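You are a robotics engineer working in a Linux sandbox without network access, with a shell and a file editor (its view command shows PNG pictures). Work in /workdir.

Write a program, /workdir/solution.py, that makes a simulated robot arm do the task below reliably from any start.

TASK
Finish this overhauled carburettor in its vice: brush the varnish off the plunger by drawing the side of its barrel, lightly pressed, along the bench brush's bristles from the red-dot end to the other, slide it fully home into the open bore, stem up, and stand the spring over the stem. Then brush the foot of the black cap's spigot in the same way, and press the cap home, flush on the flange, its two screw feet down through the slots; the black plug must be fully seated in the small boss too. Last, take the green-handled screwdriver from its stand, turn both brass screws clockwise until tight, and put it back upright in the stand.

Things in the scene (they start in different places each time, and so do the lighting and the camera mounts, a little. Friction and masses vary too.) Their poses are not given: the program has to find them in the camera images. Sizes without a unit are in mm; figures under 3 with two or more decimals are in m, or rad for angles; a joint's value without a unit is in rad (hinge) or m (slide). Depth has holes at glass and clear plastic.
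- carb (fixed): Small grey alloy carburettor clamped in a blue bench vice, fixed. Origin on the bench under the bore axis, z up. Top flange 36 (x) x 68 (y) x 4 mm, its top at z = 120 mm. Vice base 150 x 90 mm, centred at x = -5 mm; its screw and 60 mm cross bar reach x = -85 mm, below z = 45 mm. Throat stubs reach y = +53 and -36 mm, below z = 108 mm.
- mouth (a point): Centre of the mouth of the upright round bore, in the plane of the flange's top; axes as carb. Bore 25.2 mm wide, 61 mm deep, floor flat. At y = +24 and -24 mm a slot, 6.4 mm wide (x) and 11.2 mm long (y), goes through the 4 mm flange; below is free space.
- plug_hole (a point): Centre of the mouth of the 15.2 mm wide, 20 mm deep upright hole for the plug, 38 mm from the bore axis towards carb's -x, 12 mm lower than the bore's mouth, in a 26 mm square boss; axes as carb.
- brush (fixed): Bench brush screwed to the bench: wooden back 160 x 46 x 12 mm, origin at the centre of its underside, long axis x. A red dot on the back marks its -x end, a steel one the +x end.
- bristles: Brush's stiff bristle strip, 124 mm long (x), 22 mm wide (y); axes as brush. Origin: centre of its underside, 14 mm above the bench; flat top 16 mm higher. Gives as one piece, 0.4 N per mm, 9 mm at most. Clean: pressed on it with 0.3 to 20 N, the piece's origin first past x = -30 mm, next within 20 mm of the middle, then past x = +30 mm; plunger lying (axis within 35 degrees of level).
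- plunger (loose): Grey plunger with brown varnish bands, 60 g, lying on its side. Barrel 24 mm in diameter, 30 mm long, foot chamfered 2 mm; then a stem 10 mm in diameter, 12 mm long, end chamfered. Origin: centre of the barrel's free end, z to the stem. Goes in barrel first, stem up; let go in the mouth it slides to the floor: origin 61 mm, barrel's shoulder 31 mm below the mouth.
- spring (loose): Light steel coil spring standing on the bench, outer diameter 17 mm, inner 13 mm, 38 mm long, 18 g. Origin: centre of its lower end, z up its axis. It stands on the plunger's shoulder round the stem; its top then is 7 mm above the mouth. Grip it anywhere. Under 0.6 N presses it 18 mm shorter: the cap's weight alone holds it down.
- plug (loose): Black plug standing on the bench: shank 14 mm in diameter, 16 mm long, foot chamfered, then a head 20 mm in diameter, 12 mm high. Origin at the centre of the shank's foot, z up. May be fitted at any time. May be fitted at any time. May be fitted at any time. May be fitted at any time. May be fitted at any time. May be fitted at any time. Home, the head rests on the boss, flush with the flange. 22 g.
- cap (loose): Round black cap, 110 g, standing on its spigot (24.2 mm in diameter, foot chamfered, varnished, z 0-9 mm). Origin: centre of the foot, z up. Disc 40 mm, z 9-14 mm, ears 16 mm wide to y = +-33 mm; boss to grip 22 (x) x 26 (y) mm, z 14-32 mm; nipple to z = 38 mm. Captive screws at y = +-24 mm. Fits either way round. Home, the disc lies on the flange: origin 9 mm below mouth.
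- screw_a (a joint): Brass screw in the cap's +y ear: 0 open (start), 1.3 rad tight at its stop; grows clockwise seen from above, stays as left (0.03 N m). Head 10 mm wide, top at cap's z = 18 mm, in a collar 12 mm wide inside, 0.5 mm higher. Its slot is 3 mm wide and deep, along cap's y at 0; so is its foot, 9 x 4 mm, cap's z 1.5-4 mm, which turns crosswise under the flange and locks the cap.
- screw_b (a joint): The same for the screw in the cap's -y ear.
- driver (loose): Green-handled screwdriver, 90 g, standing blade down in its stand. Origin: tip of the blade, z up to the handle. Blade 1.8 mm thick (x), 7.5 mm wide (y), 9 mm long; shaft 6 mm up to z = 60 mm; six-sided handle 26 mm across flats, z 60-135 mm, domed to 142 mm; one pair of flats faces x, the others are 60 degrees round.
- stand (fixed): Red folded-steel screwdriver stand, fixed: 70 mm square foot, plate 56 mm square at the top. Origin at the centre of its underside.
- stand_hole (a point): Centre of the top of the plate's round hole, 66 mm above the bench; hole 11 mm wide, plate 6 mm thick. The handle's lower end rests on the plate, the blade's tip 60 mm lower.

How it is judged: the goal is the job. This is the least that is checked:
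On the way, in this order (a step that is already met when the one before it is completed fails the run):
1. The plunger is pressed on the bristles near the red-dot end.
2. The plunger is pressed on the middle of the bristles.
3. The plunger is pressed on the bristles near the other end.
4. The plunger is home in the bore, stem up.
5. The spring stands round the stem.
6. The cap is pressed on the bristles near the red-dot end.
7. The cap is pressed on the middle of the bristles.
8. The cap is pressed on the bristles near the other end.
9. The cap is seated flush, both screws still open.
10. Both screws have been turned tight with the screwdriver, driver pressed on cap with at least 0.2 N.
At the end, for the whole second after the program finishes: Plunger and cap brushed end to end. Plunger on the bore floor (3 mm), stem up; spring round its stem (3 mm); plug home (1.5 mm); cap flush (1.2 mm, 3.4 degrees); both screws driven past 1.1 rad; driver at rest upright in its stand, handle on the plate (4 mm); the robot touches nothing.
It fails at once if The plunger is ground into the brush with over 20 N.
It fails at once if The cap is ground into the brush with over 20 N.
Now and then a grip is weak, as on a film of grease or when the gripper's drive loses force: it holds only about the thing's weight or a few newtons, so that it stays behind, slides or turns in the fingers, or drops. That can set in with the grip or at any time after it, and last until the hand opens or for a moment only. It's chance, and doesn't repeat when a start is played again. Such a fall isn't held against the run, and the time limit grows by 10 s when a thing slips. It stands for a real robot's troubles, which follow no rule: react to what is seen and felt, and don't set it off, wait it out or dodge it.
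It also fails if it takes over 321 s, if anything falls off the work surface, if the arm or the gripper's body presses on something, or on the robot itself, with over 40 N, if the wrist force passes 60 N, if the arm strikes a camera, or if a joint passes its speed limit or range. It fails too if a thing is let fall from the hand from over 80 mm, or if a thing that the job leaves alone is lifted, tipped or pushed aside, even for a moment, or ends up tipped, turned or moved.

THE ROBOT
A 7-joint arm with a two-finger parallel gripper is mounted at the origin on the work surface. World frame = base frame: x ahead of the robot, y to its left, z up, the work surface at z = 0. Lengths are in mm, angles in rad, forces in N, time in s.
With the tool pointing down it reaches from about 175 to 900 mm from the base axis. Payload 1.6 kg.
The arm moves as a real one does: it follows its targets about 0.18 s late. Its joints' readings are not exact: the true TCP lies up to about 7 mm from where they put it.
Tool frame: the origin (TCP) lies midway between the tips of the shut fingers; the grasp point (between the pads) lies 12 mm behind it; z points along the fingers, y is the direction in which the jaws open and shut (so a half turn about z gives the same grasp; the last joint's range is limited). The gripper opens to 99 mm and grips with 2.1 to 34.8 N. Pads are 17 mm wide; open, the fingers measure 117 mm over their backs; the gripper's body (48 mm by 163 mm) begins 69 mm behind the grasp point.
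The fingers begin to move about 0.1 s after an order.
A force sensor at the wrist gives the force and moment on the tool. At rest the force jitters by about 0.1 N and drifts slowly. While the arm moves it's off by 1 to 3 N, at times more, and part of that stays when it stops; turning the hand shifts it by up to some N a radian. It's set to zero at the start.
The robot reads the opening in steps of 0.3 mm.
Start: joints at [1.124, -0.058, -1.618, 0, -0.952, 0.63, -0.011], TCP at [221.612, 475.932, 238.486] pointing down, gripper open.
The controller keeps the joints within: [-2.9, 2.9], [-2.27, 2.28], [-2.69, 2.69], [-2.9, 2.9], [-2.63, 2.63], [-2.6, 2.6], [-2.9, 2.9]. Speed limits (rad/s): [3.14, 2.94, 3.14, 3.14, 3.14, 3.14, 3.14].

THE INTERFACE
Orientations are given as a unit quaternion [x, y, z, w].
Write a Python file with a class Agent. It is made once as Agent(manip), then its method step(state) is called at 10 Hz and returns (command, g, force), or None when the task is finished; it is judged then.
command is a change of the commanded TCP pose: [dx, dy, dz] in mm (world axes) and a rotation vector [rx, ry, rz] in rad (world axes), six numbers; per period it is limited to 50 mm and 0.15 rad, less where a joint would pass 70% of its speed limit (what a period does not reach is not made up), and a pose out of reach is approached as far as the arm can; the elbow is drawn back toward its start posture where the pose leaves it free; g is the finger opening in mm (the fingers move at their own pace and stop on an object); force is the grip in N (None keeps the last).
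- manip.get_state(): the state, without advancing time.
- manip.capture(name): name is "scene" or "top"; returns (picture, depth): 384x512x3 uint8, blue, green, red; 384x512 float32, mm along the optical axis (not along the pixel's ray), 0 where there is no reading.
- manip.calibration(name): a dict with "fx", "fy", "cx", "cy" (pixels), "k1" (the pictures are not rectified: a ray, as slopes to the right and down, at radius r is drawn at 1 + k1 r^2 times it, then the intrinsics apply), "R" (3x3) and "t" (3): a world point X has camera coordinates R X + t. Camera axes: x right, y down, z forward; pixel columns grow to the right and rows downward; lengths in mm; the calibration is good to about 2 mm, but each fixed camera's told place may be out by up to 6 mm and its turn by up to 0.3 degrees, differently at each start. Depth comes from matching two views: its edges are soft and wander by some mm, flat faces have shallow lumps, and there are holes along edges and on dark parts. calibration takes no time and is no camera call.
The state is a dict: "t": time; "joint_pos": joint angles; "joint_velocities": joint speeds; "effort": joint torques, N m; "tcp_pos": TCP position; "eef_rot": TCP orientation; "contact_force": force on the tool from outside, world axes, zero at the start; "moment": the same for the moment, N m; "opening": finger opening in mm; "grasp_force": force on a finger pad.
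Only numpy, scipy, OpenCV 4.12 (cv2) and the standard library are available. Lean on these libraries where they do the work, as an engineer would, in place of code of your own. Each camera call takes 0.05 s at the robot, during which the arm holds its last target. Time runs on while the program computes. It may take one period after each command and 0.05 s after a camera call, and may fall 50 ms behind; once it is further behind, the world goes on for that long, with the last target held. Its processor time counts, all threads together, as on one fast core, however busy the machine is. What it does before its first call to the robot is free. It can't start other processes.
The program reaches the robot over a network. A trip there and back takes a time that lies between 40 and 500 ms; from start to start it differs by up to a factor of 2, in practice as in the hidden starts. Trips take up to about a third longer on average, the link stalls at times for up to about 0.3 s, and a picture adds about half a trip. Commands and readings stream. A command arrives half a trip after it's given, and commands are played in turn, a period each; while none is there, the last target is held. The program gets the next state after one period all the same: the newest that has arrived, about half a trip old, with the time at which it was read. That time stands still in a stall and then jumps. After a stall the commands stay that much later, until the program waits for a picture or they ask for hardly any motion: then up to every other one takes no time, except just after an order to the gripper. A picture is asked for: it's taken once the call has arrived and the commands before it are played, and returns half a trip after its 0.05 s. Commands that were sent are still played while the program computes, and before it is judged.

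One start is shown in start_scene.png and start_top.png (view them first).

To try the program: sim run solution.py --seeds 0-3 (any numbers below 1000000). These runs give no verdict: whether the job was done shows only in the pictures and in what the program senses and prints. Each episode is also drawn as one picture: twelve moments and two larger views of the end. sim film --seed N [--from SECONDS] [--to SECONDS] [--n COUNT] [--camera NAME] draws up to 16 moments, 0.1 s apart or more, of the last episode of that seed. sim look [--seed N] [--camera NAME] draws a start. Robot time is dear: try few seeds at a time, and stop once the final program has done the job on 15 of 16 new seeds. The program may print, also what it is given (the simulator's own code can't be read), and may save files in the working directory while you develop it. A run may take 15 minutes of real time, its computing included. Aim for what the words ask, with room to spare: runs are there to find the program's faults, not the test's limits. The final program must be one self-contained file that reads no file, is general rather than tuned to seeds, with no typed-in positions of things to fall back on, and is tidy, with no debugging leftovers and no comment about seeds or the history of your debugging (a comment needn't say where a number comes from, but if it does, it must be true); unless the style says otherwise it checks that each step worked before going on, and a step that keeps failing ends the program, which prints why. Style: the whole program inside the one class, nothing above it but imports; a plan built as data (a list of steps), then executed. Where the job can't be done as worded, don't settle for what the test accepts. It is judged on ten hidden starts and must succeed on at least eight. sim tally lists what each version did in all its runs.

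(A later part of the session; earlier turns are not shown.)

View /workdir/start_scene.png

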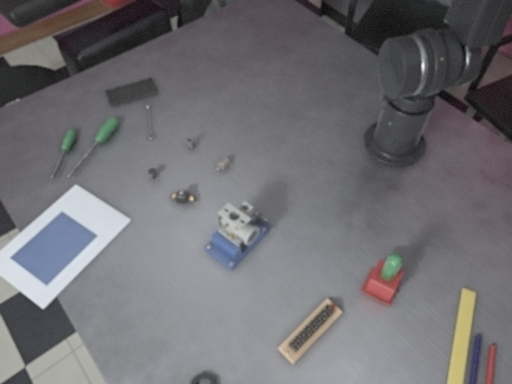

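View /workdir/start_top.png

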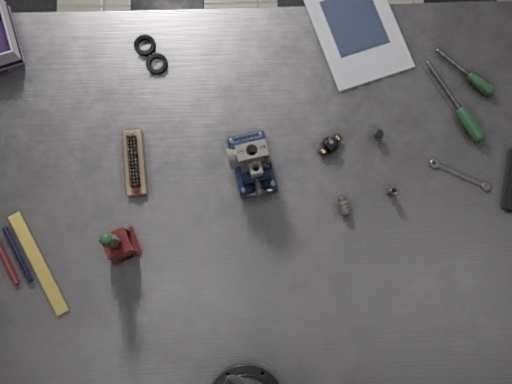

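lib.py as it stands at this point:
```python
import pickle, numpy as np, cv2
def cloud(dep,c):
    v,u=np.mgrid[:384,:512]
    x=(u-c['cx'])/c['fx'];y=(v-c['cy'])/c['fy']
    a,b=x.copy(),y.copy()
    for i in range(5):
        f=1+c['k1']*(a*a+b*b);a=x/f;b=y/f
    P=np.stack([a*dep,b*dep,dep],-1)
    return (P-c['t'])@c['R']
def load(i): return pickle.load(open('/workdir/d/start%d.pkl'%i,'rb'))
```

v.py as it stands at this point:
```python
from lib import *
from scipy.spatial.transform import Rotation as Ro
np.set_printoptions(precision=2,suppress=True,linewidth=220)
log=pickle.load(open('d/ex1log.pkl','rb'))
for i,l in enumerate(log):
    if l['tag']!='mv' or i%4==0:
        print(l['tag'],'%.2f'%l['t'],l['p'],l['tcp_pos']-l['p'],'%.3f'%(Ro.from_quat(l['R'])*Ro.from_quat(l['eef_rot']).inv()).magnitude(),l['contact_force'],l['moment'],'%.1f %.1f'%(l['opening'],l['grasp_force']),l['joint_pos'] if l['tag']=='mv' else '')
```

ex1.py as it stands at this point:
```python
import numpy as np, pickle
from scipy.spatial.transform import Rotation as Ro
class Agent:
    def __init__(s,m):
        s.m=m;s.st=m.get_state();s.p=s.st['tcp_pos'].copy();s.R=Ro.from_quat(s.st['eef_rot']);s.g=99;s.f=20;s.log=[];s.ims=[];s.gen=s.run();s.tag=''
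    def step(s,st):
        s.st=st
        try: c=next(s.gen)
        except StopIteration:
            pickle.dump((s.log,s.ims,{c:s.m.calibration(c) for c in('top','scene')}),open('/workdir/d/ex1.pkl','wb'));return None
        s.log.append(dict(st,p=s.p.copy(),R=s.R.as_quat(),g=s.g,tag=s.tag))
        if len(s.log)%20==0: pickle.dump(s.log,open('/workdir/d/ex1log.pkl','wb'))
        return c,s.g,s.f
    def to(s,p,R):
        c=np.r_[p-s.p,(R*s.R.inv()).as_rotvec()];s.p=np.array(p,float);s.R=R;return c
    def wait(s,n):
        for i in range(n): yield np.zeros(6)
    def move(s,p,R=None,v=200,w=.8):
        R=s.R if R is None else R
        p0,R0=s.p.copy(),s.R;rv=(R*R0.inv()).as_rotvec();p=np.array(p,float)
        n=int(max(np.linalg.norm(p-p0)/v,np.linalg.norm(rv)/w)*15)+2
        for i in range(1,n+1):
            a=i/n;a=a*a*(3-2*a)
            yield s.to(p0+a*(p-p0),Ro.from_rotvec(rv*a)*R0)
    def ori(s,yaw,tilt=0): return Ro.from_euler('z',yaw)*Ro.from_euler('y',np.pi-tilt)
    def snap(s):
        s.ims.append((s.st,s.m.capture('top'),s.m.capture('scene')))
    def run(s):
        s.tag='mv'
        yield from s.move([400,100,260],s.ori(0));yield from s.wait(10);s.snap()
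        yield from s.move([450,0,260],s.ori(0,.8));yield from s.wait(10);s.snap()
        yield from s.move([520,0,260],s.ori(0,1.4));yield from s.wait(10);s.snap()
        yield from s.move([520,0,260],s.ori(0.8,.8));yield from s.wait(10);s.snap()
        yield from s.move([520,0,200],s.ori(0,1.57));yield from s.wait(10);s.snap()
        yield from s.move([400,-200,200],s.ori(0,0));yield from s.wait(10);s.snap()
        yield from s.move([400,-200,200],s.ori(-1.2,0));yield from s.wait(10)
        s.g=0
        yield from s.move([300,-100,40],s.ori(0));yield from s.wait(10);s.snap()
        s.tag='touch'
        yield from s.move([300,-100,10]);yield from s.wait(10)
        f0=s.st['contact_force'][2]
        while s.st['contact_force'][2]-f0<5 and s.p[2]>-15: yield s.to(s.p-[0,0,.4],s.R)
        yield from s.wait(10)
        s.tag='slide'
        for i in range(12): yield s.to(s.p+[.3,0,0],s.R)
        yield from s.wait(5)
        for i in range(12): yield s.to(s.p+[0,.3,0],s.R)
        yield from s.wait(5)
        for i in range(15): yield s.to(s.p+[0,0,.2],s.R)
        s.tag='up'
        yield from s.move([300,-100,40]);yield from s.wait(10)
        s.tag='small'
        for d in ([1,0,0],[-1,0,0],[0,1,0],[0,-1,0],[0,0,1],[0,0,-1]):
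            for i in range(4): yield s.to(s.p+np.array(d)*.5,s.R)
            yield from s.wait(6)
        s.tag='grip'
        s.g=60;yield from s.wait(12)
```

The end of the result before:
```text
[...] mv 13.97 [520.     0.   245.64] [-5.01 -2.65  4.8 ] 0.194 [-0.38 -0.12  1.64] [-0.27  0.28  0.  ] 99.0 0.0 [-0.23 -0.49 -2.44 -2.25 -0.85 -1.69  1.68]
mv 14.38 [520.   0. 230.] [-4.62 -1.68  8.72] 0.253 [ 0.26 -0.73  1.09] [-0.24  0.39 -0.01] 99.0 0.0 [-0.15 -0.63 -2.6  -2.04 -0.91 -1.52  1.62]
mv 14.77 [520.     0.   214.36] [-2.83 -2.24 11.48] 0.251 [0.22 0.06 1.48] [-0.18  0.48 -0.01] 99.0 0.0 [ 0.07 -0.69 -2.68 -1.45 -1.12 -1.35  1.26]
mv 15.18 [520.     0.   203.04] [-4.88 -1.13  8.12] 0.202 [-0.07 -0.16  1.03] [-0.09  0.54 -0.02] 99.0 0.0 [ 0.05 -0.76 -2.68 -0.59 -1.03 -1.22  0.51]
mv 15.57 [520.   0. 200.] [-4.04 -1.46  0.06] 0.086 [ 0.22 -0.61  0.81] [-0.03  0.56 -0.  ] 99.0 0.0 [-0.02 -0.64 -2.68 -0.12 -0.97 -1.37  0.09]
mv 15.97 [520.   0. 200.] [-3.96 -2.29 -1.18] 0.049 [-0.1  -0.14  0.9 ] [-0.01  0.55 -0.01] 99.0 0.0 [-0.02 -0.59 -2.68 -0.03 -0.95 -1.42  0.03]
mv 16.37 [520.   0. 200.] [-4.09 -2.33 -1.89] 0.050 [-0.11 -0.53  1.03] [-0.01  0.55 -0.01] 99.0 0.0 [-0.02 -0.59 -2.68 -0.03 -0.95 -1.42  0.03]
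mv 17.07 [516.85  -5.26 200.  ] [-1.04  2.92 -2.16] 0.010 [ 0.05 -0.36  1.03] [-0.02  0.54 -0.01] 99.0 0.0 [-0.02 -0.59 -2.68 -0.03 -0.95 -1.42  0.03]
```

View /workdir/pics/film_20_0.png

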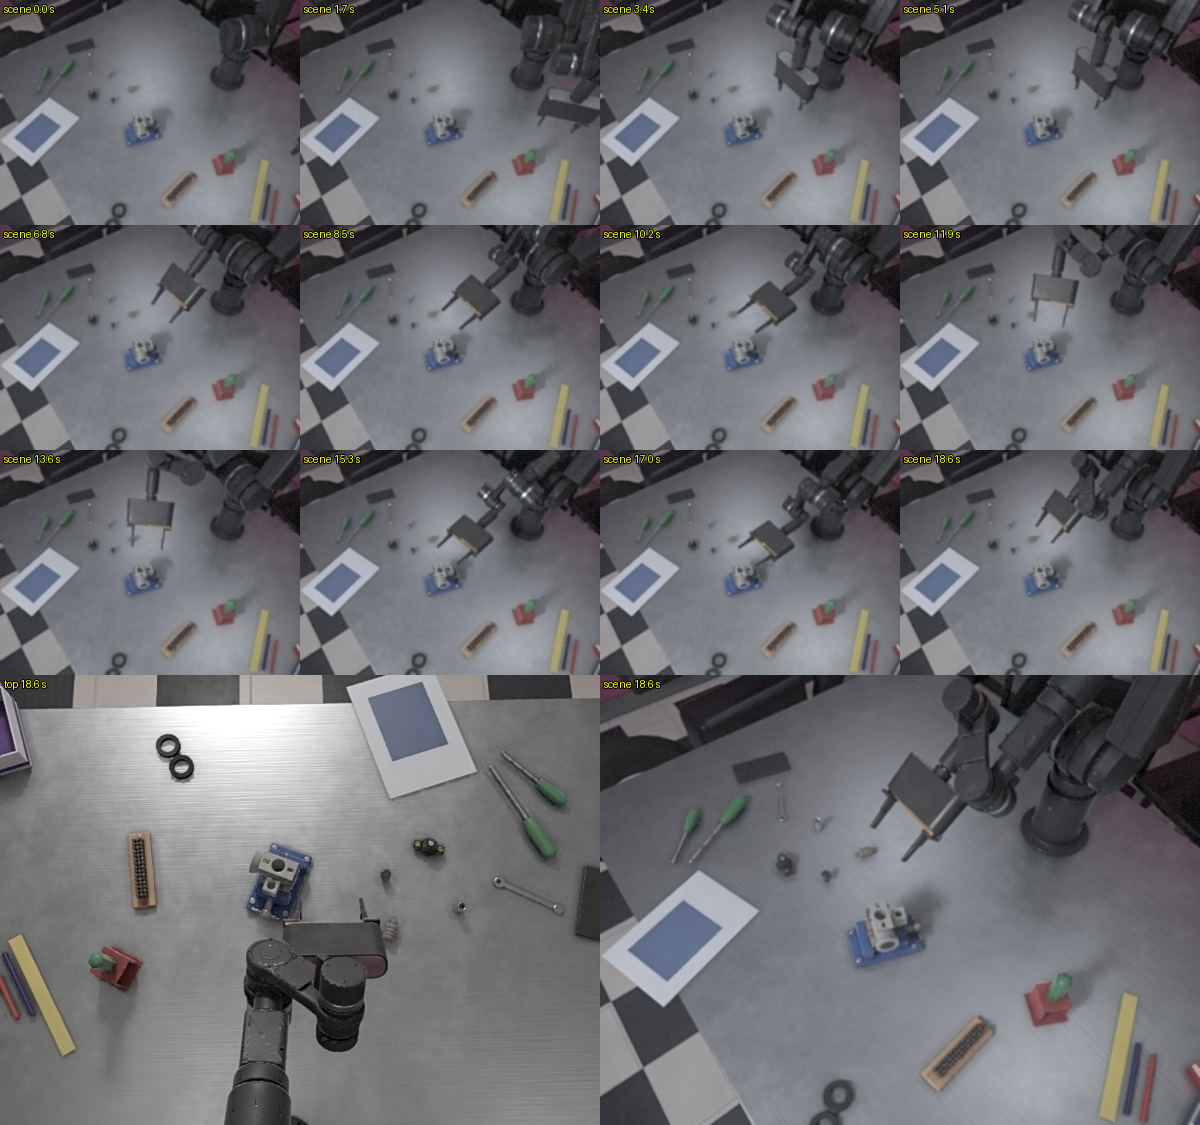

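```bash
cd /workdir; cat > kin.py <<'E'
from lib import *
from scipy.spatial.transform import Rotation as Ro
from scipy.optimize import least_squares
np.set_printoptions(precision=3,suppress=True,linewidth=220)
log=pickle.load(open('d/ex1log.pkl','rb'))
Q=np.array([l['joint_pos'] for l in log]);P=np.array([l['tcp_pos'] for l in log]);R=Ro.from_quat([l['eef_rot'] for l in log])
import itertools
best=[]
for sg in itertools.product([1,-1],repeat=7):
  for ax in ('zyyzyyz',):
    r=Ro.identity(len(Q))
    for i in range(7): r=r*Ro.from_euler(ax[i],(sg[i]*Q[:,i])[:,None])
    e=r.inv()*R; best.append(((e*e.mean().inv()).magnitude().std(),sg,e.mean().as_rotvec()))
best.sort(key=lambda x:x[0]);print(best[:3])
sg=best[0][1];r=Ro.identity(len(Q));A=[np.tile(np.eye(3),(len(Q),1,1))]
for i in range(7):
    r=r*Ro.from_euler('zyyzyyz'[i],(sg[i]*Q[:,i])[:,None]);A.append(r.as_matrix())
A=np.concatenate(A,2).reshape(-1,24)
x=np.linalg.lstsq(A,P.ravel(),rcond=1e-6)[0];print(x.reshape(8,3),np.abs(A@x-P.ravel()).max())
E
python3 kin.py
```

```text
[(np.float64(1.4573365928911773e-16), (1, 1, -1, 1, -1, 1, 1), array([-0.,  0.,  0.])), (np.float64(0.23162685801717797), (1, -1, 1, -1, -1, 1, -1), array([-0.143, -2.982, -0.157])), (np.float64(0.24913938213158132), (1, 1, 1, -1, -1, 1, -1), array([-0.211, -1.767, -0.167]))]
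[[ -0.     -0.    139.495]
 [  0.      4.493 139.495]
 [ -0.      4.493 360.48 ]
 [  0.      4.493 233.915]
 [  0.     -2.513 233.915]
 [  0.     -2.513 132.29 ]
 [  0.     -2.513 149.24 ]
 [  0.      0.    149.24 ]] 1.0800249583553523e-12
```

```bash
cd /workdir; python3 - <<'E'
s=open('ex1.py').read()
a=s.index("        yield from s.move([450,0,260],s.ori(0,.8))");b=s.index("        s.g=0")
s=s[:a]+"""        yield from s.move([400,-200,200],s.ori(-.46,0));yield from s.wait(10)
        yield from s.move([400,-200,90],s.ori(-.46,-.7));yield from s.wait(10);s.snap()
        yield from s.move([400,-200,90],s.ori(.5,-.7));yield from s.wait(10);s.snap()
        yield from s.move([400,-200,90],s.ori(0,0));yield from s.wait(10)
"""+s[b:]
open('ex1.py','w').write(s)
E
sim run ex1.py --seeds 0; python3 v.py | tail -n +14
```

```text
seed 0: ran (39.29 s)
  peaks (forces smoothed over 0.04 s; joint_speed as a share of its limit): {'wrist_N': 33.22, 'joint_speed': 0.24}
seed 0 drawn, picture: /workdir/pics/film_21_0.png
1 run
mv 5.47 [400.   -12.85 237.43] [ 0.46 55.84 11.71] 0.085 [ 0.51 -0.39  0.13] [-0.01 -0.03 -0.  ] 99.0 0.0 [ 0.09 -0.38 -1.86 -0.   -1.09  0.57  0.18]
mv 5.88 [400.   -87.15 222.57] [-0.03 61.94 13.31] 0.094 [ 0.71 -1.14  0.78] [-0.02 -0.01 -0.  ] 99.0 0.0 [-0.08 -0.39 -1.89 -0.   -1.09  0.56  0.12]
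mv 6.28 [ 400.   -153.12  209.38] [-0.64 54.75 11.18] 0.082 [-0.3  -0.82  0.11] [-0.03 -0.02  0.01] 99.0 0.0 [-0.26 -0.35 -1.89 -0.   -1.06  0.54  0.05]
mv 6.68 [ 400.   -194.1   201.18] [-0.91 33.17  6.62] 0.049 [ 1.42 -0.99  0.29] [-0.03 -0.03  0.  ] 99.0 0.0 [-0.4  -0.29 -1.87 -0.   -1.03  0.53  0.01]
mv 7.08 [ 400. -200.  200.] [0.01 4.68 1.11] 0.007 [ 0.6  -0.91  0.2 ] [-0.04 -0.03  0.01] 99.0 0.0 [-0.47 -0.25 -1.85 -0.   -1.01  0.53 -0.01]
mv 7.48 [ 400. -200.  200.] [0.24 0.52 0.7 ] 0.002 [ 0.8  -0.72 -0.11] [-0.02 -0.04  0.01] 99.0 0.0 [-0.48 -0.25 -1.85 -0.   -1.01  0.53 -0.02]
mv 7.88 [ 400. -200.  200.] [0.17 0.28 0.46] 0.001 [ 0.78 -0.88 -0.02] [-0.01 -0.03  0.01] 99.0 0.0 [-0.48 -0.25 -1.85 -0.   -1.    0.53 -0.02]
mv 8.28 [ 400.   -200.    180.71] [ 0.14  0.36 18.9 ] 0.116 [ 0.58 -0.67  0.1 ] [-0.02 -0.02  0.  ] 99.0 0.0 [-0.48 -0.24 -1.85 -0.   -1.    0.54 -0.02]
mv 8.68 [ 400.   -200.    139.51] [ 0.37  0.23 35.53] 0.223 [ 0.57 -1.2  -0.36] [-0.07 -0.1   0.01] 99.0 0.0 [-0.48 -0.08 -1.76 -0.   -1.    0.62 -0.01]
mv 9.07 [ 400.   -200.    101.44] [ 0.46  0.16 31.72] 0.204 [ 0.45 -1.2   0.08] [-0.14 -0.25  0.02] 99.0 0.0 [-0.47  0.19 -1.6  -0.   -1.    0.77 -0.01]
mv 9.45 [ 400. -200.   90.] [0.18 0.27 8.25] 0.063 [ 0.63 -0.76 -0.19] [-0.19 -0.34  0.01] 99.0 0.0 [-0.47  0.41 -1.47 -0.01 -1.    0.9  -0.01]
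mv 9.88 [ 400. -200.   90.] [0.29 0.31 1.04] 0.003 [ 0.39 -0.93 -0.43] [-0.2  -0.36  0.02] 99.0 0.0 [-0.47  0.47 -1.43 -0.01 -1.    0.94 -0.01]
mv 10.28 [ 400. -200.   90.] [0.31 0.32 0.84] 0.002 [ 0.36 -1.02 -0.32] [-0.19 -0.35  0.02] 99.0 0.0 [-0.47  0.47 -1.43 -0.01 -1.    0.94 -0.01]
mv 10.97 [ 400. -200.   90.] [0.19 0.29 0.46] 0.058 [ 0.45 -0.99 -0.36] [-0.19 -0.35  0.03] 99.0 0.0 [-0.47  0.48 -1.43 -0.01 -1.    0.94 -0.01]
mv 11.38 [ 400. -200.   90.] [0.18 0.26 0.26] 0.177 [ 0.23 -0.92 -0.47] [-0.15 -0.38  0.01] 99.0 0.0 [-0.44  0.48 -1.43 -0.05 -1.    0.94 -0.07]
mv 11.77 [ 400. -200.   90.] [0.19 0.56 0.17] 0.241 [ 0.3  -0.98 -0.4 ] [-0.07 -0.39  0.01] 99.0 0.0 [-0.35  0.46 -1.45 -0.14 -0.99  0.92 -0.2 ]
mv 12.18 [ 400. -200.   90.] [0.24 0.77 0.22] 0.213 [ 0.47 -0.53 -0.77] [ 0.05 -0.41 -0.  ] 99.0 0.0 [-0.25  0.42 -1.51 -0.26 -0.99  0.87 -0.38]
mv 12.57 [ 400. -200.   90.] [0.28 0.88 0.49] 0.113 [ 0.34  0.09 -0.42] [ 0.13 -0.36  0.01] 99.0 0.0 [-0.16  0.36 -1.59 -0.35 -0.98  0.81 -0.51]
mv 12.98 [ 400. -200.   90.] [0.18 0.43 0.57] 0.006 [ 0.23 -0.43 -0.29] [ 0.18 -0.34  0.01] 99.0 0.0 [-0.13  0.33 -1.64 -0.39 -0.98  0.78 -0.58]
mv 13.38 [ 400. -200.   90.] [0.48 0.2  0.18] 0.002 [ 0.29 -0.33 -0.53] [ 0.18 -0.35  0.01] 99.0 0.0 [-0.13  0.33 -1.64 -0.39 -0.98  0.78 -0.58]
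mv 13.78 [ 400. -200.   90.] [0.18 0.35 0.38] 0.007 [ 0.16 -0.33 -0.41] [ 0.17 -0.36  0.01] 99.0 0.0 [-0.13  0.33 -1.64 -0.39 -0.98  0.78 -0.58]
mv 14.46 [ 400. -200.   90.] [0.2  0.74 0.15] 0.136 [ 0.34 -0.34 -0.61] [ 0.16 -0.35  0.02] 99.0 0.0 [-0.13  0.32 -1.65 -0.38 -0.98  0.77 -0.57]
mv 14.86 [ 400. -200.   90.] [0.03 0.26 0.51] 0.228 [ 0.09 -0.46 -0.7 ] [ 0.12 -0.3   0.01] 99.0 0.0 [-0.2   0.22 -1.7  -0.31 -0.96  0.69 -0.53]
mv 15.27 [ 400. -200.   90.] [-0.11  0.13  0.98] 0.218 [ 0.58 -0.32 -0.3 ] [ 0.05 -0.19  0.01] 99.0 0.0 [-0.3   0.07 -1.81 -0.19 -0.94  0.57 -0.49]
mv 15.67 [ 400. -200.   90.] [-0.27  0.06  1.43] 0.119 [ 1.07 -0.43 -0.29] [ 0.   -0.08  0.01] 99.0 0.0 [-0.42 -0.08 -1.93 -0.07 -0.92  0.46 -0.47]
mv 16.07 [ 400. -200.   90.] [-0.02  0.25  0.64] 0.006 [ 0.77 -0.62  0.  ] [-0.02 -0.03  0.01] 99.0 0.0 [-0.47 -0.15 -1.99 -0.   -0.91  0.4  -0.48]
mv 16.40 [ 400. -200.   90.] [0.27 0.54 0.06] 0.001 [ 0.43 -0.56  0.09] [-0.02 -0.02  0.  ] 99.0 0.0 [-0.48 -0.15 -1.99  0.   -0.91  0.39 -0.48]
mv 16.87 [ 398.32 -198.32   89.16] [ 2.02 -1.38  1.28] 0.001 [ 0.69 -0.38 -0.  ] [-0.02 -0.03  0.01] 99.0 0.0 [-0.48 -0.15 -1.99  0.   -0.91  0.39 -0.48]
mv 17.27 [ 367.  -167.    73.5] [ 27.68 -27.65  13.86] 0.002 [ 0.88 -0.9   0.37] [-0.03 -0.04  0.01] 47.9 0.0 [-0.47 -0.17 -2.01  0.   -0.91  0.39 -0.47]
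mv 17.66 [ 322.58 -122.58   51.29] [ 37.74 -37.15  19.52] 0.001 [0.31 0.19 0.27] [-0.02 -0.03 -0.01] 0.5 0.0 [-0.43 -0.28 -2.14  0.   -0.94  0.34 -0.43]
mv 18.06 [ 300. -100.   40.] [ 17.75 -17.16   9.72] 0.002 [ 0.27 -0.32 -0.07] [-0.02 -0.01  0.01] 0.5 0.0 [-0.37 -0.42 -2.28  0.   -0.99  0.29 -0.37]
mv 18.38 [ 300. -100.   40.] [ 1.69 -0.88  1.42] 0.002 [ 0.58 -0.25  0.36] [-0.02 -0.02  0.02] 0.5 0.0 [-0.34 -0.48 -2.34  0.   -1.02  0.27 -0.34]
mv 18.87 [ 300. -100.   40.] [0.16 0.35 0.3 ] 0.001 [ 0.7  -0.47  0.11] [-0.02 -0.03 -0.  ] 0.5 0.0 [-0.34 -0.48 -2.34  0.   -1.02  0.26 -0.34]
touch 19.16 [ 300.   -100.     35.31] [0.22 0.39 5.13] 0.001 [ 0.67 -0.56  0.11] [-0.02 -0.03  0.01] 0.5 0.0 
touch 19.65 [ 300. -100.   25.] [ 0.19  0.42 15.42] 0.001 [ 0.7  -0.57  0.09] [-0.02 -0.03  0.02] 0.5 0.0 
touch 19.75 [ 300.   -100.     14.69] [ 0.27  0.39 25.3 ] 0.002 [ 0.44 -0.59  0.35] [-0.01 -0.01  0.  ] 0.5 0.0 
touch 19.84 [ 300. -100.   10.] [ 1.03  0.11 26.8 ] 0.004 [ 0.41 -0.68  0.23] [-0.03 -0.03  0.01] 0.5 0.0 
touch 19.95 [ 300. -100.   10.] [ 0.86  0.17 17.79] 0.003 [ 0.48 -1.    0.47] [-0.01 -0.03  0.  ] 0.5 0.0 
touch 20.04 [ 300. -100.   10.] [-0.45  0.64  8.64] 0.001 [ 0.27 -0.59 -0.16] [-0.01 -0.01  0.02] 0.5 0.0 
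touch 20.15 [ 300. -100.   10.] [-1.51  1.02  1.74] 0.004 [ 0.68 -0.76 -0.09] [-0.01 -0.02  0.02] 0.5 0.0 
touch 20.24 [ 300. -100.   10.] [-0.92  0.8   0.37] 0.003 [ 0.41 -0.53 -0.03] [-0.02 -0.02  0.01] 0.5 0.0 
touch 20.35 [ 300. -100.   10.] [0.08 0.45 0.57] 0.001 [ 0.59 -0.52  0.12] [-0.02 -0.02  0.  ] 0.5 0.0 
touch 20.44 [ 300. -100.   10.] [0.39 0.34 0.73] 0.001 [ 0.76 -0.4   0.13] [-0.03 -0.02  0.01] 0.5 0.0 
touch 20.54 [ 300. -100.   10.] [0.48 0.31 0.76] 0.002 [ 0.7  -0.56  0.22] [-0.02 -0.02  0.02] 0.5 0.0 
touch 20.64 [ 300. -100.   10.] [0.53 0.29 0.76] 0.002 [ 0.79 -0.69  0.08] [-0.02 -0.02 -0.01] 0.5 0.0 
touch 20.74 [ 300. -100.   10.] [0.55 0.28 0.75] 0.002 [ 0.64 -0.52 -0.02] [-0.02 -0.04  0.  ] 0.5 0.0 
touch 20.84 [ 300. -100.   10.] [0.53 0.29 0.71] 0.002 [ 0.79 -0.58  0.09] [-0.01 -0.02 -0.  ] 0.5 0.0 
touch 20.95 [ 300.  -100.     9.6] [0.51 0.29 1.04] 0.002 [ 0.71 -0.39  0.13] [-0.03 -0.02  0.02] 0.5 0.0 
touch 21.04 [ 300.  -100.     9.2] [0.47 0.3  1.36] 0.002 [ 0.63 -0.47  0.07] [-0.02 -0.02  0.01] 0.5 0.0 
touch 21.15 [ 300.  -100.     8.8] [0.42 0.28 1.66] 0.002 [ 0.78 -0.36  0.05] [-0.03 -0.02  0.02] 0.5 0.0 
touch 21.25 [ 300.  -100.     8.4] [0.29 0.32 1.79] 0.001 [ 0.8  -0.45  0.13] [-0.01 -0.04  0.01] 0.5 0.0 
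touch 21.35 [ 300. -100.    8.] [0.01 0.42 1.76] 0.001 [ 0.59 -0.44  0.19] [-0.03 -0.02  0.01] 0.5 0.0 
touch 21.45 [ 300.  -100.     7.6] [-0.02  0.43  1.74] 0.001 [ 0.74 -0.35  0.14] [-0.01 -0.03  0.01] 0.5 0.0 
touch 21.55 [ 300.  -100.     7.2] [0.07 0.4  1.76] 0.001 [ 0.4  -0.12  0.1 ] [-0.01 -0.03 -0.  ] 0.5 0.0 
touch 21.64 [ 300.  -100.     6.8] [0.11 0.39 1.79] 0.001 [ 0.67 -0.21 -0.05] [-0.   -0.03  0.01] 0.5 0.0 
touch 21.74 [ 300.  -100.     6.4] [0.15 0.37 1.81] 0.001 [ 0.64 -0.36  0.02] [-0.01 -0.04  0.01] 0.5 0.0 
touch 21.84 [ 300. -100.    6.] [0.16 0.36 1.81] 0.001 [ 0.85 -0.23  0.17] [-0.02 -0.03  0.  ] 0.5 0.0 
touch 21.93 [ 300.  -100.     5.6] [0.18 0.37 1.85] 0.001 [ 0.71 -0.32  0.37] [-0.01 -0.01  0.02] 0.5 0.0 
touch 22.05 [ 300.  -100.     5.2] [0.18 0.36 1.78] 0.001 [ 0.57 -0.32  0.24] [-0.02 -0.02  0.  ] 0.5 0.0 
touch 22.14 [ 300.  -100.     4.8] [0.2  0.35 1.82] 0.001 [ 0.79 -0.29  0.18] [-0.01 -0.03  0.01] 0.5 0.0 
touch 22.15 [ 300.  -100.     4.4] [0.18 0.36 2.18] 0.001 [ 0.52 -0.26  0.04] [-0.01 -0.03  0.02] 0.5 0.0 
touch 22.15 [ 300. -100.    4.] [0.18 0.36 2.58] 0.001 [ 0.52 -0.26  0.04] [-0.01 -0.03  0.02] 0.5 0.0 
touch 22.45 [ 300.  -100.     3.6] [0.13 0.38 2.06] 0.001 [ 0.66 -0.27  0.17] [-0.   -0.04 -0.  ] 0.5 0.0 
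touch 22.54 [ 300.  -100.     3.2] [0.24 0.34 2.39] 0.001 [ 0.74 -0.42  0.09] [-0.02 -0.03 -0.01] 0.5 0.0 
touch 22.65 [ 300.  -100.     2.8] [0.26 0.33 2.47] 0.001 [ 0.57 -0.44  0.2 ] [-0.02 -0.02 -0.  ] 0.5 0.0 
touch 22.74 [ 300.  -100.     2.4] [0.22 0.35 2.49] 0.001 [ 0.67 -0.43  0.26] [-0.01 -0.03 -0.  ] 0.5 0.0 
touch 22.85 [ 300. -100.    2.] [0.17 0.37 2.43] 0.001 [ 0.81 -0.18  0.06] [-0.01 -0.02  0.01] 0.5 0.0 
touch 22.95 [ 300.  -100.     1.6] [0.18 0.36 2.42] 0.001 [ 0.6  -0.23  0.17] [-0.   -0.03  0.01] 0.5 0.0 
touch 23.04 [ 300.  -100.     1.2] [0.19 0.36 2.47] 0.001 [ 0.72 -0.42  0.25] [-0.02 -0.03  0.02] 0.5 0.0 
touch 23.15 [ 300.  -100.     0.8] [0.19 0.35 2.44] 0.001 [ 0.68 -0.35  0.15] [-0.01 -0.04  0.01] 0.5 0.0 
touch 23.25 [ 300.  -100.     0.4] [0.2  0.36 2.47] 0.001 [ 0.3  -0.24  2.84] [ 0.01  0.03 -0.01] 0.5 1.4 
touch 23.34 [ 300.  -100.     0.4] [0.21 0.35 2.41] 0.001 [-0.72  0.21 10.62] [0.11 0.23 0.01] 0.5 5.2 
touch 23.44 [ 300.  -100.     0.4] [0.2  0.35 2.4 ] 0.001 [-1.69  0.73 14.  ] [0.17 0.39 0.  ] 0.5 6.9 
touch 23.54 [ 300.  -100.     0.4] [0.21 0.35 2.37] 0.000 [-2.59  1.07 18.13] [ 0.23  0.56 -0.  ] 0.5 8.9 
touch 23.64 [ 300.  -100.     0.4] [0.22 0.35 2.35] 0.000 [-3.42  1.26 21.86] [0.3  0.73 0.  ] 0.5 10.8 
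touch 23.74 [ 300.  -100.     0.4] [0.21 0.35 2.34] 0.000 [-3.85  1.49 23.66] [ 0.32  0.83 -0.  ] 0.5 11.8 
touch 23.81 [ 300.  -100.     0.4] [0.22 0.34 2.34] 0.000 [-4.13  1.57 24.21] [0.35 0.84 0.  ] 0.5 12.0 
touch 23.95 [ 300.  -100.     0.4] [0.21 0.35 2.34] 0.001 [-4.06  1.57 24.32] [ 0.36  0.86 -0.  ] 0.5 12.1 
touch 24.05 [ 300.  -100.     0.4] [0.21 0.35 2.33] 0.001 [-4.11  1.6  24.28] [ 0.36  0.88 -0.  ] 0.5 12.1 
touch 24.06 [ 300.  -100.     0.4] [0.2  0.34 2.33] 0.001 [-4.19  1.53 24.33] [0.36 0.87 0.02] 0.5 12.1 
touch 24.06 [ 300.  -100.     0.4] [0.2  0.34 2.33] 0.001 [-4.19  1.53 24.33] [0.36 0.87 0.02] 0.5 12.1 
slide 24.35 [ 300.3 -100.     0.4] [-0.08  0.34  2.34] 0.001 [-4.19  1.67 24.4 ] [0.37 0.9  0.02] 0.5 12.2 
slide 24.43 [ 300.6 -100.     0.4] [-0.38  0.34  2.34] 0.001 [-4.12  1.58 24.45] [0.37 0.89 0.  ] 0.5 12.2 
slide 24.55 [ 300.9 -100.     0.4] [-0.68  0.34  2.34] 0.001 [-4.28  1.65 24.49] [0.39 0.93 0.01] 0.5 12.2 
slide 24.65 [ 301.2 -100.     0.4] [-0.98  0.35  2.33] 0.001 [-4.88  1.56 24.99] [ 0.36  0.98 -0.  ] 0.5 12.4 
slide 24.75 [ 301.5 -100.     0.4] [-1.29  0.36  2.32] 0.002 [-5.27  1.37 25.44] [ 0.33  1.06 -0.01] 0.5 12.6 
slide 24.84 [ 301.8 -100.     0.4] [-1.58  0.35  2.32] 0.002 [-5.34  1.34 25.99] [0.29 1.12 0.02] 0.5 12.9 
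slide 24.95 [ 302.1 -100.     0.4] [-1.87  0.36  2.32] 0.003 [-6.04  1.05 26.46] [ 0.26  1.23 -0.01] 0.5 13.2 
slide 25.03 [ 302.4 -100.     0.4] [-2.16  0.36  2.32] 0.004 [-6.52  1.12 27.04] [ 0.25  1.32 -0.01] 0.5 13.4 
slide 25.14 [ 302.7 -100.     0.4] [-2.45  0.36  2.31] 0.005 [-7.14  0.75 27.74] [ 0.22  1.42 -0.01] 0.5 13.8 
slide 25.23 [ 303.  -100.     0.4] [-2.76  0.37  2.31] 0.005 [-7.53  0.6  28.19] [0.19 1.52 0.01] 0.5 14.0 
slide 25.35 [ 303.3 -100.     0.4] [-3.04  0.37  2.3 ] 0.006 [-8.39  0.57 28.89] [ 0.18  1.63 -0.02] 0.5 14.4 
slide 25.45 [ 303.6 -100.     0.4] [-3.34  0.38  2.3 ] 0.007 [-8.7   0.49 29.5 ] [ 0.14  1.73 -0.01] 0.5 14.7 
slide 25.53 [ 303.6 -100.     0.4] [-3.34  0.37  2.3 ] 0.008 [-9.24  0.42 30.08] [ 0.14  1.82 -0.01] 0.5 14.9 
slide 25.65 [ 303.6 -100.     0.4] [-3.35  0.38  2.28] 0.009 [-9.71  0.2  30.69] [ 0.1   1.93 -0.  ] 0.5 15.3 
slide 25.75 [ 303.6 -100.     0.4] [-3.33  0.39  2.29] 0.009 [-10.23   0.06  31.45] [ 0.09  2.03 -0.  ] 0.5 15.6 
slide 25.78 [ 303.6 -100.     0.4] [-3.33  0.38  2.29] 0.010 [-10.17   0.25  31.51] [ 0.08  2.03 -0.01] 0.5 15.6 
slide 25.78 [ 303.6 -100.     0.4] [-3.33  0.38  2.29] 0.010 [-10.17   0.25  31.51] [ 0.08  2.03 -0.01] 0.5 15.6 
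slide 26.04 [303.6 -99.7   0.4] [-3.33  0.09  2.28] 0.010 [-10.45   0.03  31.63] [ 0.07  2.06 -0.01] 0.5 15.7 
slide 26.15 [303.6 -99.4   0.4] [-3.33 -0.22  2.28] 0.010 [-10.48   0.01  31.52] [ 0.07  2.07 -0.  ] 0.5 15.7 
slide 26.24 [303.6 -99.1   0.4] [-3.34 -0.52  2.28] 0.010 [-10.59  -0.17  31.52] [ 0.04  2.08 -0.01] 0.5 15.6 
slide 26.35 [303.6 -98.8   0.4] [-3.33 -0.81  2.29] 0.010 [-10.61  -0.89  31.11] [-0.1   2.1  -0.01] 0.5 15.4 
slide 26.44 [303.6 -98.5   0.4] [-3.32 -1.09  2.28] 0.010 [-10.79  -1.64  30.68] [-0.25  2.13  0.  ] 0.5 15.2 
slide 26.54 [303.6 -98.2   0.4] [-3.32 -1.38  2.29] 0.010 [-10.97  -2.4   30.26] [-0.41  2.18 -0.  ] 0.5 15.0 
slide 26.64 [303.6 -97.9   0.4] [-3.32 -1.67  2.3 ] 0.010 [-11.1   -3.41  28.41] [-0.58  2.18 -0.01] 0.5 14.1 
slide 26.75 [303.6 -97.6   0.4] [-3.32 -1.95  2.3 ] 0.011 [-10.76  -4.51  27.76] [-0.78  2.11 -0.01] 0.5 13.8 
slide 26.85 [303.6 -97.3   0.4] [-3.31 -2.25  2.31] 0.011 [-11.14  -5.29  27.67] [-0.94  2.15 -0.  ] 0.5 13.7 
slide 26.92 [303.6 -97.    0.4] [-3.31 -2.53  2.3 ] 0.011 [-11.07  -5.93  27.43] [-1.06  2.17 -0.  ] 0.5 13.7 
slide 26.92 [303.6 -96.7   0.4] [-3.31 -2.83  2.3 ] 0.011 [-11.07  -5.93  27.43] [-1.06  2.17 -0.  ] 0.5 13.7 
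slide 27.15 [303.6 -96.4   0.4] [-3.31 -3.11  2.3 ] 0.011 [-11.34  -7.71  26.97] [-1.38  2.23 -0.01] 0.5 13.4 
slide 27.24 [303.6 -96.4   0.4] [-3.32 -3.1   2.3 ] 0.011 [-11.45  -7.76  26.95] [-1.42  2.24  0.02] 0.5 13.4 
slide 27.35 [303.6 -96.4   0.4] [-3.32 -3.1   2.3 ] 0.011 [-11.46  -8.54  26.78] [-1.52  2.27 -0.01] 0.5 13.4 
slide 27.45 [303.6 -96.4   0.4] [-3.32 -3.08  2.3 ] 0.011 [-11.71  -9.24  26.64] [-1.67  2.29  0.  ] 0.5 13.3 
slide 27.54 [303.6 -96.4   0.4] [-3.3  -3.08  2.31] 0.012 [-11.7   -9.94  26.46] [-1.82  2.31 -0.01] 0.5 13.2 
slide 27.65 [303.6 -96.4   0.4] [-3.3  -3.07  2.31] 0.012 [-11.84 -10.38  26.28] [-1.89  2.32 -0.  ] 0.5 13.1 
slide 27.75 [303.6 -96.4   0.6] [-3.31 -3.06  2.1 ] 0.012 [-11.93 -10.48  26.31] [-1.92  2.35 -0.  ] 0.5 13.1 
slide 27.84 [303.6 -96.4   0.8] [-3.31 -3.07  1.9 ] 0.012 [-11.93 -10.49  26.26] [-1.91  2.34  0.  ] 0.5 13.1 
slide 27.95 [303.6 -96.4   1. ] [-3.31 -3.07  1.7 ] 0.012 [-11.83 -10.57  26.42] [-1.92  2.34 -0.  ] 0.5 13.1 
slide 28.05 [303.6 -96.4   1.2] [-3.31 -3.06  1.51] 0.012 [-11.84 -10.48  25.2 ] [-1.91  2.31 -0.01] 0.5 12.5 
slide 28.14 [303.6 -96.4   1.4] [-3.29 -3.06  1.33] 0.012 [-11.5  -10.39  23.55] [-1.91  2.27  0.  ] 0.5 11.7 
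slide 28.25 [303.6 -96.4   1.6] [-3.3  -3.06  1.13] 0.012 [-11.14 -10.53  21.6 ] [-1.93  2.2  -0.  ] 0.5 10.8 
slide 28.33 [303.6 -96.4   1.8] [-3.3  -3.04  0.93] 0.012 [-10.81 -10.48  20.11] [-1.94  2.13  0.01] 0.5 10.0 
slide 28.42 [303.6 -96.4   2. ] [-3.28 -3.05  0.75] 0.011 [-10.74 -10.28  18.85] [-1.9   2.07  0.01] 0.5 9.3 
slide 28.42 [303.6 -96.4   2.2] [-3.28 -3.05  0.55] 0.011 [-10.74 -10.28  18.85] [-1.9   2.07  0.01] 0.5 9.3 
slide 28.42 [303.6 -96.4   2.4] [-3.28 -3.05  0.35] 0.011 [-10.74 -10.28  18.85] [-1.9   2.07  0.01] 0.5 9.3 
slide 28.75 [303.6 -96.4   2.6] [-2.68 -2.5   0.2 ] 0.009 [-7.09 -7.46 12.37] [-1.36  1.38  0.02] 0.5 6.1 
slide 28.85 [303.6 -96.4   2.8] [-2.26 -2.11  0.02] 0.008 [-4.97 -5.75  9.11] [-1.02  1.01  0.03] 0.5 4.5 
slide 28.94 [303.6 -96.4   3. ] [-1.48 -1.38 -0.15] 0.005 [-2.47 -3.27  5.45] [-0.57  0.57  0.01] 0.5 2.6 
slide 29.05 [303.6 -96.4   3.2] [-0.58 -0.55 -0.32] 0.002 [-0.88 -1.66  2.37] [-0.27  0.24 -0.  ] 0.5 1.1 
slide 29.14 [303.6 -96.4   3.4] [ 0.11  0.16 -0.47] 0.001 [ 0.78 -0.71  0.27] [-0.03 -0.02  0.  ] 0.5 0.1 
up 29.25 [303.04 -96.96   9.12] [ 0.92  0.95 -6.03] 0.002 [ 0.37 -0.43  0.05] [-0.02 -0.02  0.01] 0.5 0.0 
up 29.34 [301.8 -98.2  21.7] [  2.31   2.14 -18.43] 0.002 [ 0.58 -0.39  0.17] [-0.02 -0.04  0.  ] 0.5 0.0 
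up 29.45 [300.56 -99.44  34.28] [  2.85   3.61 -30.4 ] 0.001 [ 0.53 -0.41 -0.13] [-0.02 -0.02  0.  ] 0.5 0.0 
up 29.54 [ 300. -100.   40.] [  2.04   4.32 -32.52] 0.003 [ 0.36  0.3  -0.84] [-0.   -0.01 -0.  ] 0.5 0.0 
up 29.64 [ 300. -100.   40.] [  1.54   3.22 -22.82] 0.002 [ 0.57 -0.1  -1.03] [-0.01 -0.02  0.  ] 0.5 0.0 
up 29.73 [ 300. -100.   40.] [  2.15   1.55 -11.39] 0.003 [ 0.33 -0.19  0.15] [-0.02 -0.02  0.01] 0.5 0.0 
up 29.85 [ 300. -100.   40.] [ 2.68  0.07 -1.38] 0.008 [ 0.98 -0.14  0.23] [-0.02 -0.03  0.  ] 0.5 0.0 
up 29.95 [ 300. -100.   40.] [1.59 0.05 0.52] 0.005 [ 0.67 -0.27 -0.01] [-0.02 -0.03  0.01] 0.5 0.0 
up 30.05 [ 300. -100.   40.] [0.35 0.38 0.18] 0.002 [ 0.8  -0.33 -0.07] [-0.03 -0.03 -0.  ] 0.5 0.0 
up 30.15 [ 300. -100.   40.] [-0.11  0.52 -0.09] 0.000 [ 0.59 -0.54  0.17] [-0.01 -0.01 -0.01] 0.5 0.0 
up 30.15 [ 300. -100.   40.] [-0.11  0.52 -0.09] 0.000 [ 0.59 -0.54  0.17] [-0.01 -0.01 -0.01] 0.5 0.0 
up 30.35 [ 300. -100.   40.] [-0.13  0.51 -0.  ] 0.000 [ 0.84 -0.36 -0.07] [-0.01 -0.02  0.01] 0.5 0.0 
up 30.45 [ 300. -100.   40.] [-0.08  0.49  0.06] 0.000 [ 0.76 -0.44  0.05] [-0.03 -0.02  0.  ] 0.5 0.0 
up 30.55 [ 300. -100.   40.] [0.   0.45 0.18] 0.000 [ 0.77 -0.67  0.01] [-0.03 -0.02  0.02] 0.5 0.0 
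small 30.65 [ 300.5 -100.    40. ] [-0.41  0.42  0.3 ] 0.001 [ 0.84 -0.35  0.12] [-0.01 -0.04  0.01] 0.5 0.0 
small 30.74 [ 301. -100.   40.] [-0.86  0.41  0.38] 0.001 [ 0.63 -0.31  0.19] [-0.01 -0.04  0.01] 0.5 0.0 
small 30.84 [ 301.5 -100.    40. ] [-1.35  0.4   0.41] 0.001 [ 0.78 -0.36  0.16] [-0.01 -0.04  0.01] 0.5 0.0 
small 30.95 [ 302. -100.   40.] [-1.7   0.34  0.57] 0.001 [ 0.6  -0.43  0.35] [-0.02 -0.03  0.01] 0.5 0.0 
small 31.05 [ 302. -100.   40.] [-1.46  0.25  0.69] 0.001 [ 0.61 -0.29  0.03] [-0.02 -0.03  0.01] 0.5 0.0 
small 31.15 [ 302. -100.   40.] [-0.92  0.11  0.61] 0.001 [ 0.7  -0.45  0.24] [-0.01 -0.03  0.01] 0.5 0.0 
small 31.25 [ 302. -100.   40.] [-0.43  0.16  0.49] 0.001 [ 0.91 -0.36 -0.17] [-0.02 -0.04  0.  ] 0.5 0.0 
small 31.35 [ 302. -100.   40.] [-0.09  0.25  0.42] 0.001 [ 0.76 -0.39  0.01] [-0.01 -0.03  0.01] 0.5 0.0 
small 31.45 [ 302. -100.   40.] [0.02 0.33 0.39] 0.001 [ 0.78 -0.45  0.16] [-0.02 -0.04  0.01] 0.5 0.0 
small 31.55 [ 302. -100.   40.] [0.1  0.36 0.41] 0.001 [ 0.74 -0.45  0.17] [-0.03 -0.02  0.  ] 0.5 0.0 
small 31.65 [ 301.5 -100.    40. ] [0.64 0.37 0.42] 0.001 [ 0.71 -0.52  0.08] [-0.01 -0.02  0.02] 0.5 0.0 
small 31.75 [ 301. -100.   40.] [1.16 0.38 0.42] 0.001 [ 0.61 -0.27  0.07] [-0.02 -0.03  0.01] 0.5 0.0 
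small 31.82 [ 300.5 -100.    40. ] [1.66 0.38 0.41] 0.001 [ 0.79 -0.38  0.2 ] [-0.02 -0.03  0.01] 0.5 0.0 
small 31.82 [ 300. -100.   40.] [2.16 0.38 0.41] 0.001 [ 0.79 -0.38  0.2 ] [-0.02 -0.03  0.01] 0.5 0.0 
small 32.05 [ 300. -100.   40.] [2.37 0.31 0.76] 0.002 [ 0.68 -0.36  0.19] [-0.01 -0.03  0.01] 0.5 0.0 
small 32.14 [ 300. -100.   40.] [2.02 0.44 0.8 ] 0.002 [ 0.58 -0.39  0.27] [-0.01 -0.03  0.  ] 0.5 0.0 
small 32.25 [ 300. -100.   40.] [1.21 0.57 0.63] 0.001 [ 0.79 -0.35 -0.07] [-0.01 -0.03  0.01] 0.5 0.0 
small 32.35 [ 300. -100.   40.] [0.62 0.53 0.53] 0.001 [ 0.42 -0.3   0.01] [-0.01 -0.02  0.  ] 0.5 0.0 
small 32.45 [ 300. -100.   40.] [0.39 0.44 0.54] 0.001 [ 0.7  -0.34  0.04] [ 0.01 -0.04 -0.  ] 0.5 0.0 
small 32.54 [ 300. -100.   40.] [0.3  0.41 0.51] 0.001 [ 0.61 -0.26  0.2 ] [-0.02 -0.03  0.02] 0.5 0.0 
small 32.64 [300.  -99.5  40. ] [ 0.26 -0.12  0.49] 0.001 [ 0.64 -0.47  0.31] [-0.01 -0.02 -0.  ] 0.5 0.0 
small 32.75 [300. -99.  40.] [ 0.23 -0.62  0.47] 0.001 [ 0.77 -0.42  0.24] [-0.01 -0.03  0.  ] 0.5 0.0 
small 32.84 [300.  -98.5  40. ] [ 0.22 -1.12  0.46] 0.001 [ 0.72 -0.33  0.13] [-0.02 -0.02  0.01] 0.5 0.0 
small 32.95 [300. -98.  40.] [ 0.09 -1.56  0.41] 0.001 [ 0.73 -0.43  0.07] [-0.02 -0.03  0.01] 0.5 0.0 
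small 33.05 [300. -98.  40.] [ 0.05 -1.18  0.4 ] 0.001 [ 0.67 -0.32  0.3 ] [-0.02 -0.03  0.01] 0.5 0.0 
small 33.13 [300. -98.  40.] [ 0.1  -0.71  0.43] 0.001 [ 0.85 -0.28  0.06] [-0.02 -0.03  0.01] 0.5 0.0 
small 33.24 [300. -98.  40.] [ 0.17 -0.09  0.46] 0.001 [ 0.94 -0.33  0.07] [-0.03 -0.03  0.  ] 0.5 0.0 
small 33.34 [300. -98.  40.] [0.18 0.21 0.45] 0.001 [ 0.85 -0.42  0.25] [-0.01 -0.03  0.01] 0.5 0.0 
small 33.45 [300. -98.  40.] [0.21 0.33 0.46] 0.001 [ 0.7  -0.27  0.22] [-0.02 -0.03 -0.  ] 0.5 0.0 
small 33.55 [300. -98.  40.] [0.2  0.35 0.45] 0.001 [ 0.83 -0.37  0.11] [-0.01 -0.02  0.01] 0.5 0.0 
small 33.65 [300.  -98.5  40. ] [0.2  0.87 0.45] 0.001 [ 0.76 -0.32  0.19] [-0.02 -0.03  0.01] 0.5 0.0 
small 33.75 [300. -99.  40.] [0.21 1.36 0.45] 0.001 [ 0.81 -0.49  0.17] [-0.01 -0.02  0.  ] 0.5 0.0 
small 33.85 [300.  -99.5  40. ] [0.21 1.86 0.45] 0.001 [ 0.67 -0.43  0.11] [-0.01 -0.03  0.01] 0.5 0.0 
small 33.95 [ 300. -100.   40.] [0.21 2.35 0.45] 0.001 [ 0.72 -0.38  0.25] [-0.01 -0.03  0.02] 0.5 0.0 
small 34.05 [ 300. -100.   40.] [0.07 2.04 0.41] 0.001 [ 0.73 -0.39  0.19] [-0.03 -0.04  0.01] 0.5 0.0 
small 34.14 [ 300. -100.   40.] [-0.22  1.59  0.22] 0.001 [ 0.79 -0.58  0.18] [-0.01 -0.03  0.01] 0.5 0.0 
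small 34.25 [ 300. -100.   40.] [-0.34  1.01  0.13] 0.000 [ 0.59 -0.57  0.19] [-0.02 -0.03  0.01] 0.5 0.0 
small 34.35 [ 300. -100.   40.] [-0.08  0.62  0.24] 0.001 [ 0.95 -0.45  0.15] [-0.02 -0.02  0.  ] 0.5 0.0 
small 34.39 [ 300. -100.   40.] [0.01 0.54 0.29] 0.001 [ 0.68 -0.48  0.16] [-0.01 -0.03  0.01] 0.5 0.0 
small 34.39 [ 300. -100.   40.] [0.01 0.54 0.29] 0.001 [ 0.68 -0.48  0.16] [-0.01 -0.03  0.01] 0.5 0.0 
small 34.65 [ 300.  -100.    40.5] [ 0.22  0.39 -0.08] 0.001 [ 0.78 -0.49  0.28] [-0.03 -0.04 -0.  ] 0.5 0.0 
small 34.75 [ 300. -100.   41.] [ 0.21  0.39 -0.57] 0.001 [ 0.83 -0.38  0.21] [-0.01 -0.03  0.01] 0.5 0.0 
small 34.85 [ 300.  -100.    41.5] [ 0.21  0.38 -1.06] 0.001 [ 0.84 -0.39  0.11] [-0.02 -0.03  0.01] 0.5 0.0 
small 34.94 [ 300. -100.   42.] [ 0.22  0.37 -1.5 ] 0.001 [ 0.8  -0.42  0.02] [-0.02 -0.03  0.01] 0.5 0.0 
small 35.05 [ 300. -100.   42.] [ 0.34  0.32 -1.25] 0.001 [ 0.76 -0.42  0.03] [-0.01 -0.03 -0.  ] 0.5 0.0 
small 35.14 [ 300. -100.   42.] [ 0.43  0.29 -0.83] 0.001 [ 0.93 -0.48  0.04] [-0.03 -0.03  0.01] 0.5 0.0 
small 35.25 [ 300. -100.   42.] [ 0.36  0.32 -0.19] 0.001 [ 0.54 -0.52  0.37] [-0.01 -0.03  0.  ] 0.5 0.0 
small 35.35 [ 300. -100.   42.] [0.38 0.32 0.28] 0.001 [ 0.69 -0.46  0.36] [-0.02 -0.04  0.01] 0.5 0.0 
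small 35.44 [ 300. -100.   42.] [0.34 0.32 0.43] 0.001 [ 0.6  -0.58  0.08] [-0.02 -0.02  0.01] 0.5 0.0 
small 35.55 [ 300. -100.   42.] [0.27 0.35 0.44] 0.001 [ 0.62 -0.49  0.11] [-0.01 -0.03  0.02] 0.5 0.0 
small 35.64 [ 300.  -100.    41.5] [0.22 0.36 0.93] 0.001 [ 0.81 -0.57  0.14] [-0.03 -0.05  0.01] 0.5 0.0 
small 35.75 [ 300. -100.   41.] [0.21 0.37 1.43] 0.001 [ 0.62 -0.58 -0.05] [-0.01 -0.03  0.01] 0.5 0.0 
small 35.84 [ 300.  -100.    40.5] [0.2  0.38 1.93] 0.001 [ 0.66 -0.51  0.1 ] [-0.01 -0.02 -0.  ] 0.5 0.0 
small 35.95 [ 300. -100.   40.] [0.2  0.38 2.42] 0.001 [ 0.63 -0.47  0.11] [-0.02 -0.03  0.01] 0.5 0.0 
small 36.05 [ 300. -100.   40.] [0.18 0.39 2.4 ] 0.001 [ 0.68 -0.62  0.05] [-0.02 -0.03 -0.  ] 0.5 0.0 
small 36.15 [ 300. -100.   40.] [0.31 0.34 2.14] 0.001 [ 0.48 -0.5   0.23] [-0.02 -0.03  0.01] 0.5 0.0 
small 36.25 [ 300. -100.   40.] [0.34 0.33 1.44] 0.001 [ 0.74 -0.43  0.09] [-0.01 -0.03 -0.01] 0.5 0.0 
small 36.34 [ 300. -100.   40.] [0.14 0.4  0.82] 0.001 [ 0.63 -0.47  0.02] [-0.   -0.02  0.01] 0.5 0.0 
small 36.44 [ 300. -100.   40.] [0.11 0.41 0.56] 0.001 [ 0.58 -0.4   0.03] [-0.02 -0.03  0.02] 0.5 0.0 
small 36.55 [ 300. -100.   40.] [0.18 0.38 0.52] 0.001 [ 0.66 -0.33  0.11] [-0.02 -0.02  0.01] 0.5 0.0 
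grip 36.65 [ 300. -100.   40.] [0.2  0.38 0.5 ] 0.001 [ 0.57 -0.4  -0.02] [-0.03 -0.03  0.  ] 0.5 0.0 
grip 36.75 [ 300. -100.   40.] [0.19 0.34 0.47] 0.001 [ 0.48 -0.48  0.09] [-0.01 -0.03  0.01] 0.5 0.0 
grip 36.85 [ 300. -100.   40.] [0.19 0.34 0.46] 0.001 [ 0.5  -0.38  0.2 ] [-0.01 -0.03  0.01] 0.5 0.0 
grip 36.94 [ 300. -100.   40.] [0.2  0.34 0.46] 0.001 [ 0.71 -0.36  0.1 ] [-0.03 -0.04  0.01] 6.3 0.0 
grip 37.04 [ 300. -100.   40.] [0.2  0.33 0.46] 0.001 [ 0.59 -0.44  0.06] [-0.01 -0.03  0.  ] 29.6 0.0 
grip 37.14 [ 300. -100.   40.] [0.19 0.34 0.46] 0.001 [ 0.56 -0.39  0.21] [-0.02 -0.02 -0.  ] 53.6 0.0
```

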